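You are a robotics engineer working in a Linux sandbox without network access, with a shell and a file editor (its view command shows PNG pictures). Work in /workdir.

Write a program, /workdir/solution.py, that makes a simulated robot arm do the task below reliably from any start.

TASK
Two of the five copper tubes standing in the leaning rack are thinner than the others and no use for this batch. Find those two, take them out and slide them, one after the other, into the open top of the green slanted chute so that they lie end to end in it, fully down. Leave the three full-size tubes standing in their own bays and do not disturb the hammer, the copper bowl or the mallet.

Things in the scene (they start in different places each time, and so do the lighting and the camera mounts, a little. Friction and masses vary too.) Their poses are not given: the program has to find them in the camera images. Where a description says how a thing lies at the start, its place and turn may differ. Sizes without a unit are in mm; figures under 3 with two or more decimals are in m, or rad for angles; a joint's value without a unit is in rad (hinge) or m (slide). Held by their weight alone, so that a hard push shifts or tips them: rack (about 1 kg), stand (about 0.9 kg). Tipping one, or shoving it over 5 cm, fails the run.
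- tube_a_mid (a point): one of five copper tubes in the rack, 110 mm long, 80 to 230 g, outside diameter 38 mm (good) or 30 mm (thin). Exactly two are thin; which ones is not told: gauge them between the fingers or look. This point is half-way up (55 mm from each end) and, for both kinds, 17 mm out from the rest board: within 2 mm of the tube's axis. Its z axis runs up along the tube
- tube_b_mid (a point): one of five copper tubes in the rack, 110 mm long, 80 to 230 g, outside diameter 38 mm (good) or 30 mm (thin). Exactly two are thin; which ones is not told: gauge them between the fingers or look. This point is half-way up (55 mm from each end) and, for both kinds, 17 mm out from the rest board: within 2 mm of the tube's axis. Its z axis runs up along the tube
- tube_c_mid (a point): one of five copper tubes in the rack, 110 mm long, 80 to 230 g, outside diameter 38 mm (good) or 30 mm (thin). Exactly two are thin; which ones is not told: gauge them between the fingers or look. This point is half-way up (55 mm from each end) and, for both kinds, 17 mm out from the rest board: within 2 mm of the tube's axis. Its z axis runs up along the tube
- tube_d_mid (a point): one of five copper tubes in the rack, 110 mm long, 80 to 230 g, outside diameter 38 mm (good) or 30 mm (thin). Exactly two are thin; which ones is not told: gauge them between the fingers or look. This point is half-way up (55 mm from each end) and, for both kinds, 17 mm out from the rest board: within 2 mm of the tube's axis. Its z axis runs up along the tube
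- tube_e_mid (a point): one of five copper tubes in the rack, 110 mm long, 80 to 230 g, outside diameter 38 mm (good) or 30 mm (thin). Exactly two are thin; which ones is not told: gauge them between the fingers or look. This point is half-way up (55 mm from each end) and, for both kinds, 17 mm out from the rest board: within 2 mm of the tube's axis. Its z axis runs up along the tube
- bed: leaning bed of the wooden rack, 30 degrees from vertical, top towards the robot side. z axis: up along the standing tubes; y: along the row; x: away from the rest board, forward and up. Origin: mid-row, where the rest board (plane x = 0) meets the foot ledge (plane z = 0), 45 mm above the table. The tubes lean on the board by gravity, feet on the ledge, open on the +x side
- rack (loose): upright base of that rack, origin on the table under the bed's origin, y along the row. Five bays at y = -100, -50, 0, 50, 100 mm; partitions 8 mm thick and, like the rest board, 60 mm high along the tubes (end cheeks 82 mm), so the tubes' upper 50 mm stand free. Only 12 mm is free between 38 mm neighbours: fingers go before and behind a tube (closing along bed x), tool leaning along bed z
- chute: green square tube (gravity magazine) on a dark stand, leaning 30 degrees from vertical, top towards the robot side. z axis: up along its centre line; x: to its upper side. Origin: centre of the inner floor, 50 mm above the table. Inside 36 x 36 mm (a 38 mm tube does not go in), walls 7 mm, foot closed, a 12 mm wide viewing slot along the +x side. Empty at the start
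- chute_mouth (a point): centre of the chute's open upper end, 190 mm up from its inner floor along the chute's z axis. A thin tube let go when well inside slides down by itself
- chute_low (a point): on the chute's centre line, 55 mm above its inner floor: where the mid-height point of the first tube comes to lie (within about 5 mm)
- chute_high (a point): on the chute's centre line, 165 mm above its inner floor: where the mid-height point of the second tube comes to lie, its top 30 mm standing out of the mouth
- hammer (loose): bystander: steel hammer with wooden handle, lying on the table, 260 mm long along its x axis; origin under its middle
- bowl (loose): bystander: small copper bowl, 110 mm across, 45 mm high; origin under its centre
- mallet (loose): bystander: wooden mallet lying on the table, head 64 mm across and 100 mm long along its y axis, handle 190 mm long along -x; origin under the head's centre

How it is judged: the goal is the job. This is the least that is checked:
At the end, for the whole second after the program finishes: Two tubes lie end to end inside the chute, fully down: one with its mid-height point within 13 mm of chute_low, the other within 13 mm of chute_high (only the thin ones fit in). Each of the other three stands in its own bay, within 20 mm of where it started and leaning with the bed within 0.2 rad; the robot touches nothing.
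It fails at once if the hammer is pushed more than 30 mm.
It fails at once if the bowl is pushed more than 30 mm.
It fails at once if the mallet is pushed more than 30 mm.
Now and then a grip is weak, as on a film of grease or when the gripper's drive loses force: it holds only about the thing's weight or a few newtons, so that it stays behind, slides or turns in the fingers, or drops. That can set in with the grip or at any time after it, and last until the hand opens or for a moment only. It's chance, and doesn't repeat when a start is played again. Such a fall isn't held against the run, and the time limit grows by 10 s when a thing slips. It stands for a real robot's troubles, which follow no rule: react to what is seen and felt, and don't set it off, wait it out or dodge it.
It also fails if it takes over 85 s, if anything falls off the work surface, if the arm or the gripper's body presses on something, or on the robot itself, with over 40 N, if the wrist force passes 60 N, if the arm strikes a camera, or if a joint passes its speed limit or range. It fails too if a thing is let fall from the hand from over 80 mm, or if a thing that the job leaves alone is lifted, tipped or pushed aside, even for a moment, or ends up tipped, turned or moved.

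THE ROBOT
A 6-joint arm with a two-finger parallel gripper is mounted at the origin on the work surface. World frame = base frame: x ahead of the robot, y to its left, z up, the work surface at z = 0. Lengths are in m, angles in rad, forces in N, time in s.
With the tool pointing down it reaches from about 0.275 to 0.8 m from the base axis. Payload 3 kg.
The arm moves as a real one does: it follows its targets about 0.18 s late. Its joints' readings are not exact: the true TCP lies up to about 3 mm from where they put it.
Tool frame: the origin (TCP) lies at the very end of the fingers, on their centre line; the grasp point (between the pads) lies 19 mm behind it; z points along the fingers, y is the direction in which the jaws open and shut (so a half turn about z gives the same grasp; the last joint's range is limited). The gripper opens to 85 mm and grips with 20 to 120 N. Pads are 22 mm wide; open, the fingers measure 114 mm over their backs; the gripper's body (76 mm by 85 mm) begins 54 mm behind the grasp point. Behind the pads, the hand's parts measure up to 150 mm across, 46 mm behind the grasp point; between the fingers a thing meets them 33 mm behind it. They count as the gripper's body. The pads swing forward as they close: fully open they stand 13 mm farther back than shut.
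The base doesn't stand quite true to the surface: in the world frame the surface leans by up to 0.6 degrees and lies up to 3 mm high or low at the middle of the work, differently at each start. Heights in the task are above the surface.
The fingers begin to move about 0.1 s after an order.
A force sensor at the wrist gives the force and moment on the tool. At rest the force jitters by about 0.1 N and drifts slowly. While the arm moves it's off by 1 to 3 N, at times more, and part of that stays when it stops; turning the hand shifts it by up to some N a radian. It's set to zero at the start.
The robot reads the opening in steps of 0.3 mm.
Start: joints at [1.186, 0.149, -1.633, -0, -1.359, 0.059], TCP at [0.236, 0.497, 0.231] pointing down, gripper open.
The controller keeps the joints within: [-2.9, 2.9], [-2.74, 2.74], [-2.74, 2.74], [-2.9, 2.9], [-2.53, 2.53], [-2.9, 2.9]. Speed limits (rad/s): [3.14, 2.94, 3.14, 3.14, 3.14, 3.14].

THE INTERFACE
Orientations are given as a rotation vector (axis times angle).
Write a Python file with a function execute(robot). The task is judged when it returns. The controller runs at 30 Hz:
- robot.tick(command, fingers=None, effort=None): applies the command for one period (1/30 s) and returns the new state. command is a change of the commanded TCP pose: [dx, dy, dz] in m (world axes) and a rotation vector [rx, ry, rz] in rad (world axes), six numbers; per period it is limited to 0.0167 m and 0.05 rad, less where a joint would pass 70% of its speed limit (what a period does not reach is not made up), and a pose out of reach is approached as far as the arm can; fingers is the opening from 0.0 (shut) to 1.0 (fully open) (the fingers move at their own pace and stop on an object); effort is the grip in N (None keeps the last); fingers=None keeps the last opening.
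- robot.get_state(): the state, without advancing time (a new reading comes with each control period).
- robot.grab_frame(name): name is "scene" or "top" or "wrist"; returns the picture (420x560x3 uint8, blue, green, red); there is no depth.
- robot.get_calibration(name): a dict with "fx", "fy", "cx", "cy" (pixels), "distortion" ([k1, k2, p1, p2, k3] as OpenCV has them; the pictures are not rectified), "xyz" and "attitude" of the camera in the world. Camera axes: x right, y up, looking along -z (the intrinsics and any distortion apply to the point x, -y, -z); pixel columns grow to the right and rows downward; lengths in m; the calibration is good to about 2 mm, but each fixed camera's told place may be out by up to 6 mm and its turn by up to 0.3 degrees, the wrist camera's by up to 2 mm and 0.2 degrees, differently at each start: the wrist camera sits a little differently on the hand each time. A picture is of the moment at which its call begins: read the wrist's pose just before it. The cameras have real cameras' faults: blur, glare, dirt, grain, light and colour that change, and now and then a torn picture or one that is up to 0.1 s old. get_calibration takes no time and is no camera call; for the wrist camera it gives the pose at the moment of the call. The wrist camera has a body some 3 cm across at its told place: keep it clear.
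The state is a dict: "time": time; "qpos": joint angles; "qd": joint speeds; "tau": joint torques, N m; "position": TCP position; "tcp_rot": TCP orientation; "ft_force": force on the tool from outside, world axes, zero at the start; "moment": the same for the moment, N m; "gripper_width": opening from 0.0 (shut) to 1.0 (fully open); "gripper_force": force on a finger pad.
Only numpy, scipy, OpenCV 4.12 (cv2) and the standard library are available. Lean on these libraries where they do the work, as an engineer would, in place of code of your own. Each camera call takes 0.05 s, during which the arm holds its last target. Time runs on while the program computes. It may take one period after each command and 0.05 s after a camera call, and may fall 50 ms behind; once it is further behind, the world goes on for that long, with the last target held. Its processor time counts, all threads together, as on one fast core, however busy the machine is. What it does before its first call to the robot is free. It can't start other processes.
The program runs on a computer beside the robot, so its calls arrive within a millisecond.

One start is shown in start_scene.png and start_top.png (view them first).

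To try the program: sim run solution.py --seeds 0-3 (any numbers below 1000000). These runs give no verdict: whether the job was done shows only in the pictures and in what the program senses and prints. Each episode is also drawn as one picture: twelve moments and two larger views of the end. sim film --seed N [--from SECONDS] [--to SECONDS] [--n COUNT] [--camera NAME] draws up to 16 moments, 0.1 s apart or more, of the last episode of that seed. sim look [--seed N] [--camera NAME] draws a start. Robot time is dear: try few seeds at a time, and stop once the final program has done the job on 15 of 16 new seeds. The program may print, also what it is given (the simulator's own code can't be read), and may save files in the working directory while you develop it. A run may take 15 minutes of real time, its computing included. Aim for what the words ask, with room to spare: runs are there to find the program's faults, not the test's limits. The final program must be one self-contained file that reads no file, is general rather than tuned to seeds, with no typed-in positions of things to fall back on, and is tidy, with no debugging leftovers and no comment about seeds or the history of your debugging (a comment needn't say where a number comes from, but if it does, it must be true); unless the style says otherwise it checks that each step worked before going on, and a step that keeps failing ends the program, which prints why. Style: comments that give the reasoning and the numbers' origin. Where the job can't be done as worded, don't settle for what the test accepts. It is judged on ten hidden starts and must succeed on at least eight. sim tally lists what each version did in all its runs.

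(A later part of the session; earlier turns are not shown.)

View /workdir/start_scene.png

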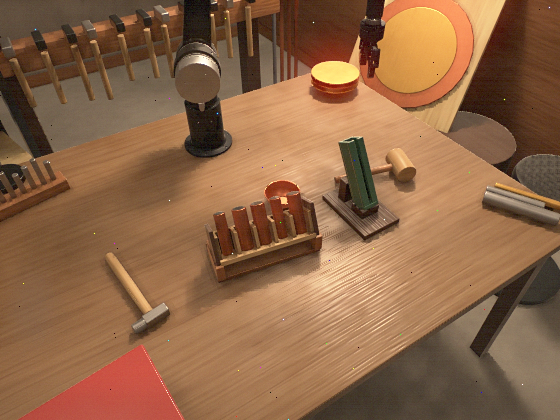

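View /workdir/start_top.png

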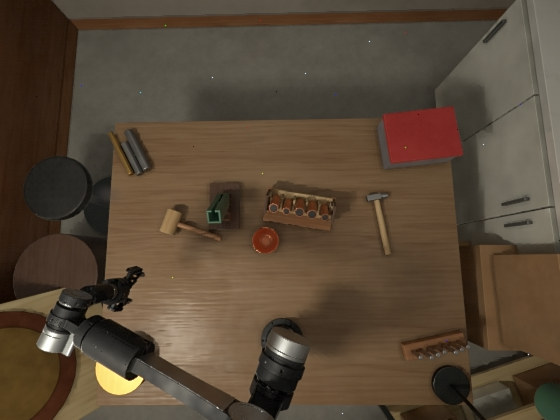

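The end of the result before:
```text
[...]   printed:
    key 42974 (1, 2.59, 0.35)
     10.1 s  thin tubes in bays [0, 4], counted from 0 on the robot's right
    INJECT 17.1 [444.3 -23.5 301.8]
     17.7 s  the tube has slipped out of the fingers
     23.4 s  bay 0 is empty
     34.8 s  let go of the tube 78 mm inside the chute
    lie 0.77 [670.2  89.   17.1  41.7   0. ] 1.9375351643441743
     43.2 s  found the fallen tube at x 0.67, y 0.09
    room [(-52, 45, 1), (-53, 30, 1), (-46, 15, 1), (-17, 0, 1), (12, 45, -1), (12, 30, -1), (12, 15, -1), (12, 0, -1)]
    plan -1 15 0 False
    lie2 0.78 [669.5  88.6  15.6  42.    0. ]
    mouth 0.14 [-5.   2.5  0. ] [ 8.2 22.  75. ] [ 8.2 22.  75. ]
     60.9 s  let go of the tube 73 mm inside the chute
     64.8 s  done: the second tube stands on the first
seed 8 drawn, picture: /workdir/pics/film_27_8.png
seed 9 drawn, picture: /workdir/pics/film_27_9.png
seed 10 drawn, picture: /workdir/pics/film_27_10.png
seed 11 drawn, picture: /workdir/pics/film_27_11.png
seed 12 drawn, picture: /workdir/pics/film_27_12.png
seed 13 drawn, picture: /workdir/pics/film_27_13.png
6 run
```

```bash
cd /workdir; python3 - <<'E'
import pickle,cv2,numpy as np
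rows=[]
for k in (65982,74284,35682,42974):
    fr,log=pickle.load(open(f'data/r_{k}.pkl','rb'));fr=fr[::3]
    i=[j for j,f in enumerate(fr) if f[0]=='top'][-1]
    rows.append(np.hstack([cv2.resize(fr[i][1][120:330,120:400],(560,420)),cv2.resize(fr[i+1][1][70:280,180:460],(560,420)),fr[i+2][1] if k!=35682 else fr[-1][1]]))
cv2.imwrite('m.png',np.vstack(rows))
fr,log=pickle.load(open('data/r_16910.pkl','rb'));print([(f[0],round(f[3]['time'],1),f[3]['position'].round(3),f[3]['qpos'].round(2)) for f in fr[::3][-4:]])
E
```

View /workdir/m.png

```text
[('wrist', 30.5, array([0.418, 0.345, 0.325]), array([ 0.98, -0.2 , -1.92, -0.46, -1.14,  2.66])), ('wrist', 32.9, array([0.419, 0.416, 0.281]), array([ 1.06, -0.02, -1.85, -0.51, -1.09,  2.8 ])), ('wrist', 34.0, array([0.438, 0.367, 0.29 ]), array([ 0.98, -0.11, -1.91, -0.48, -1.07,  2.7 ])), ('wrist', 35.0, array([0.456, 0.396, 0.318]), array([ 0.98, -0.02, -1.77, -0.47, -1.12,  2.68]))]
```

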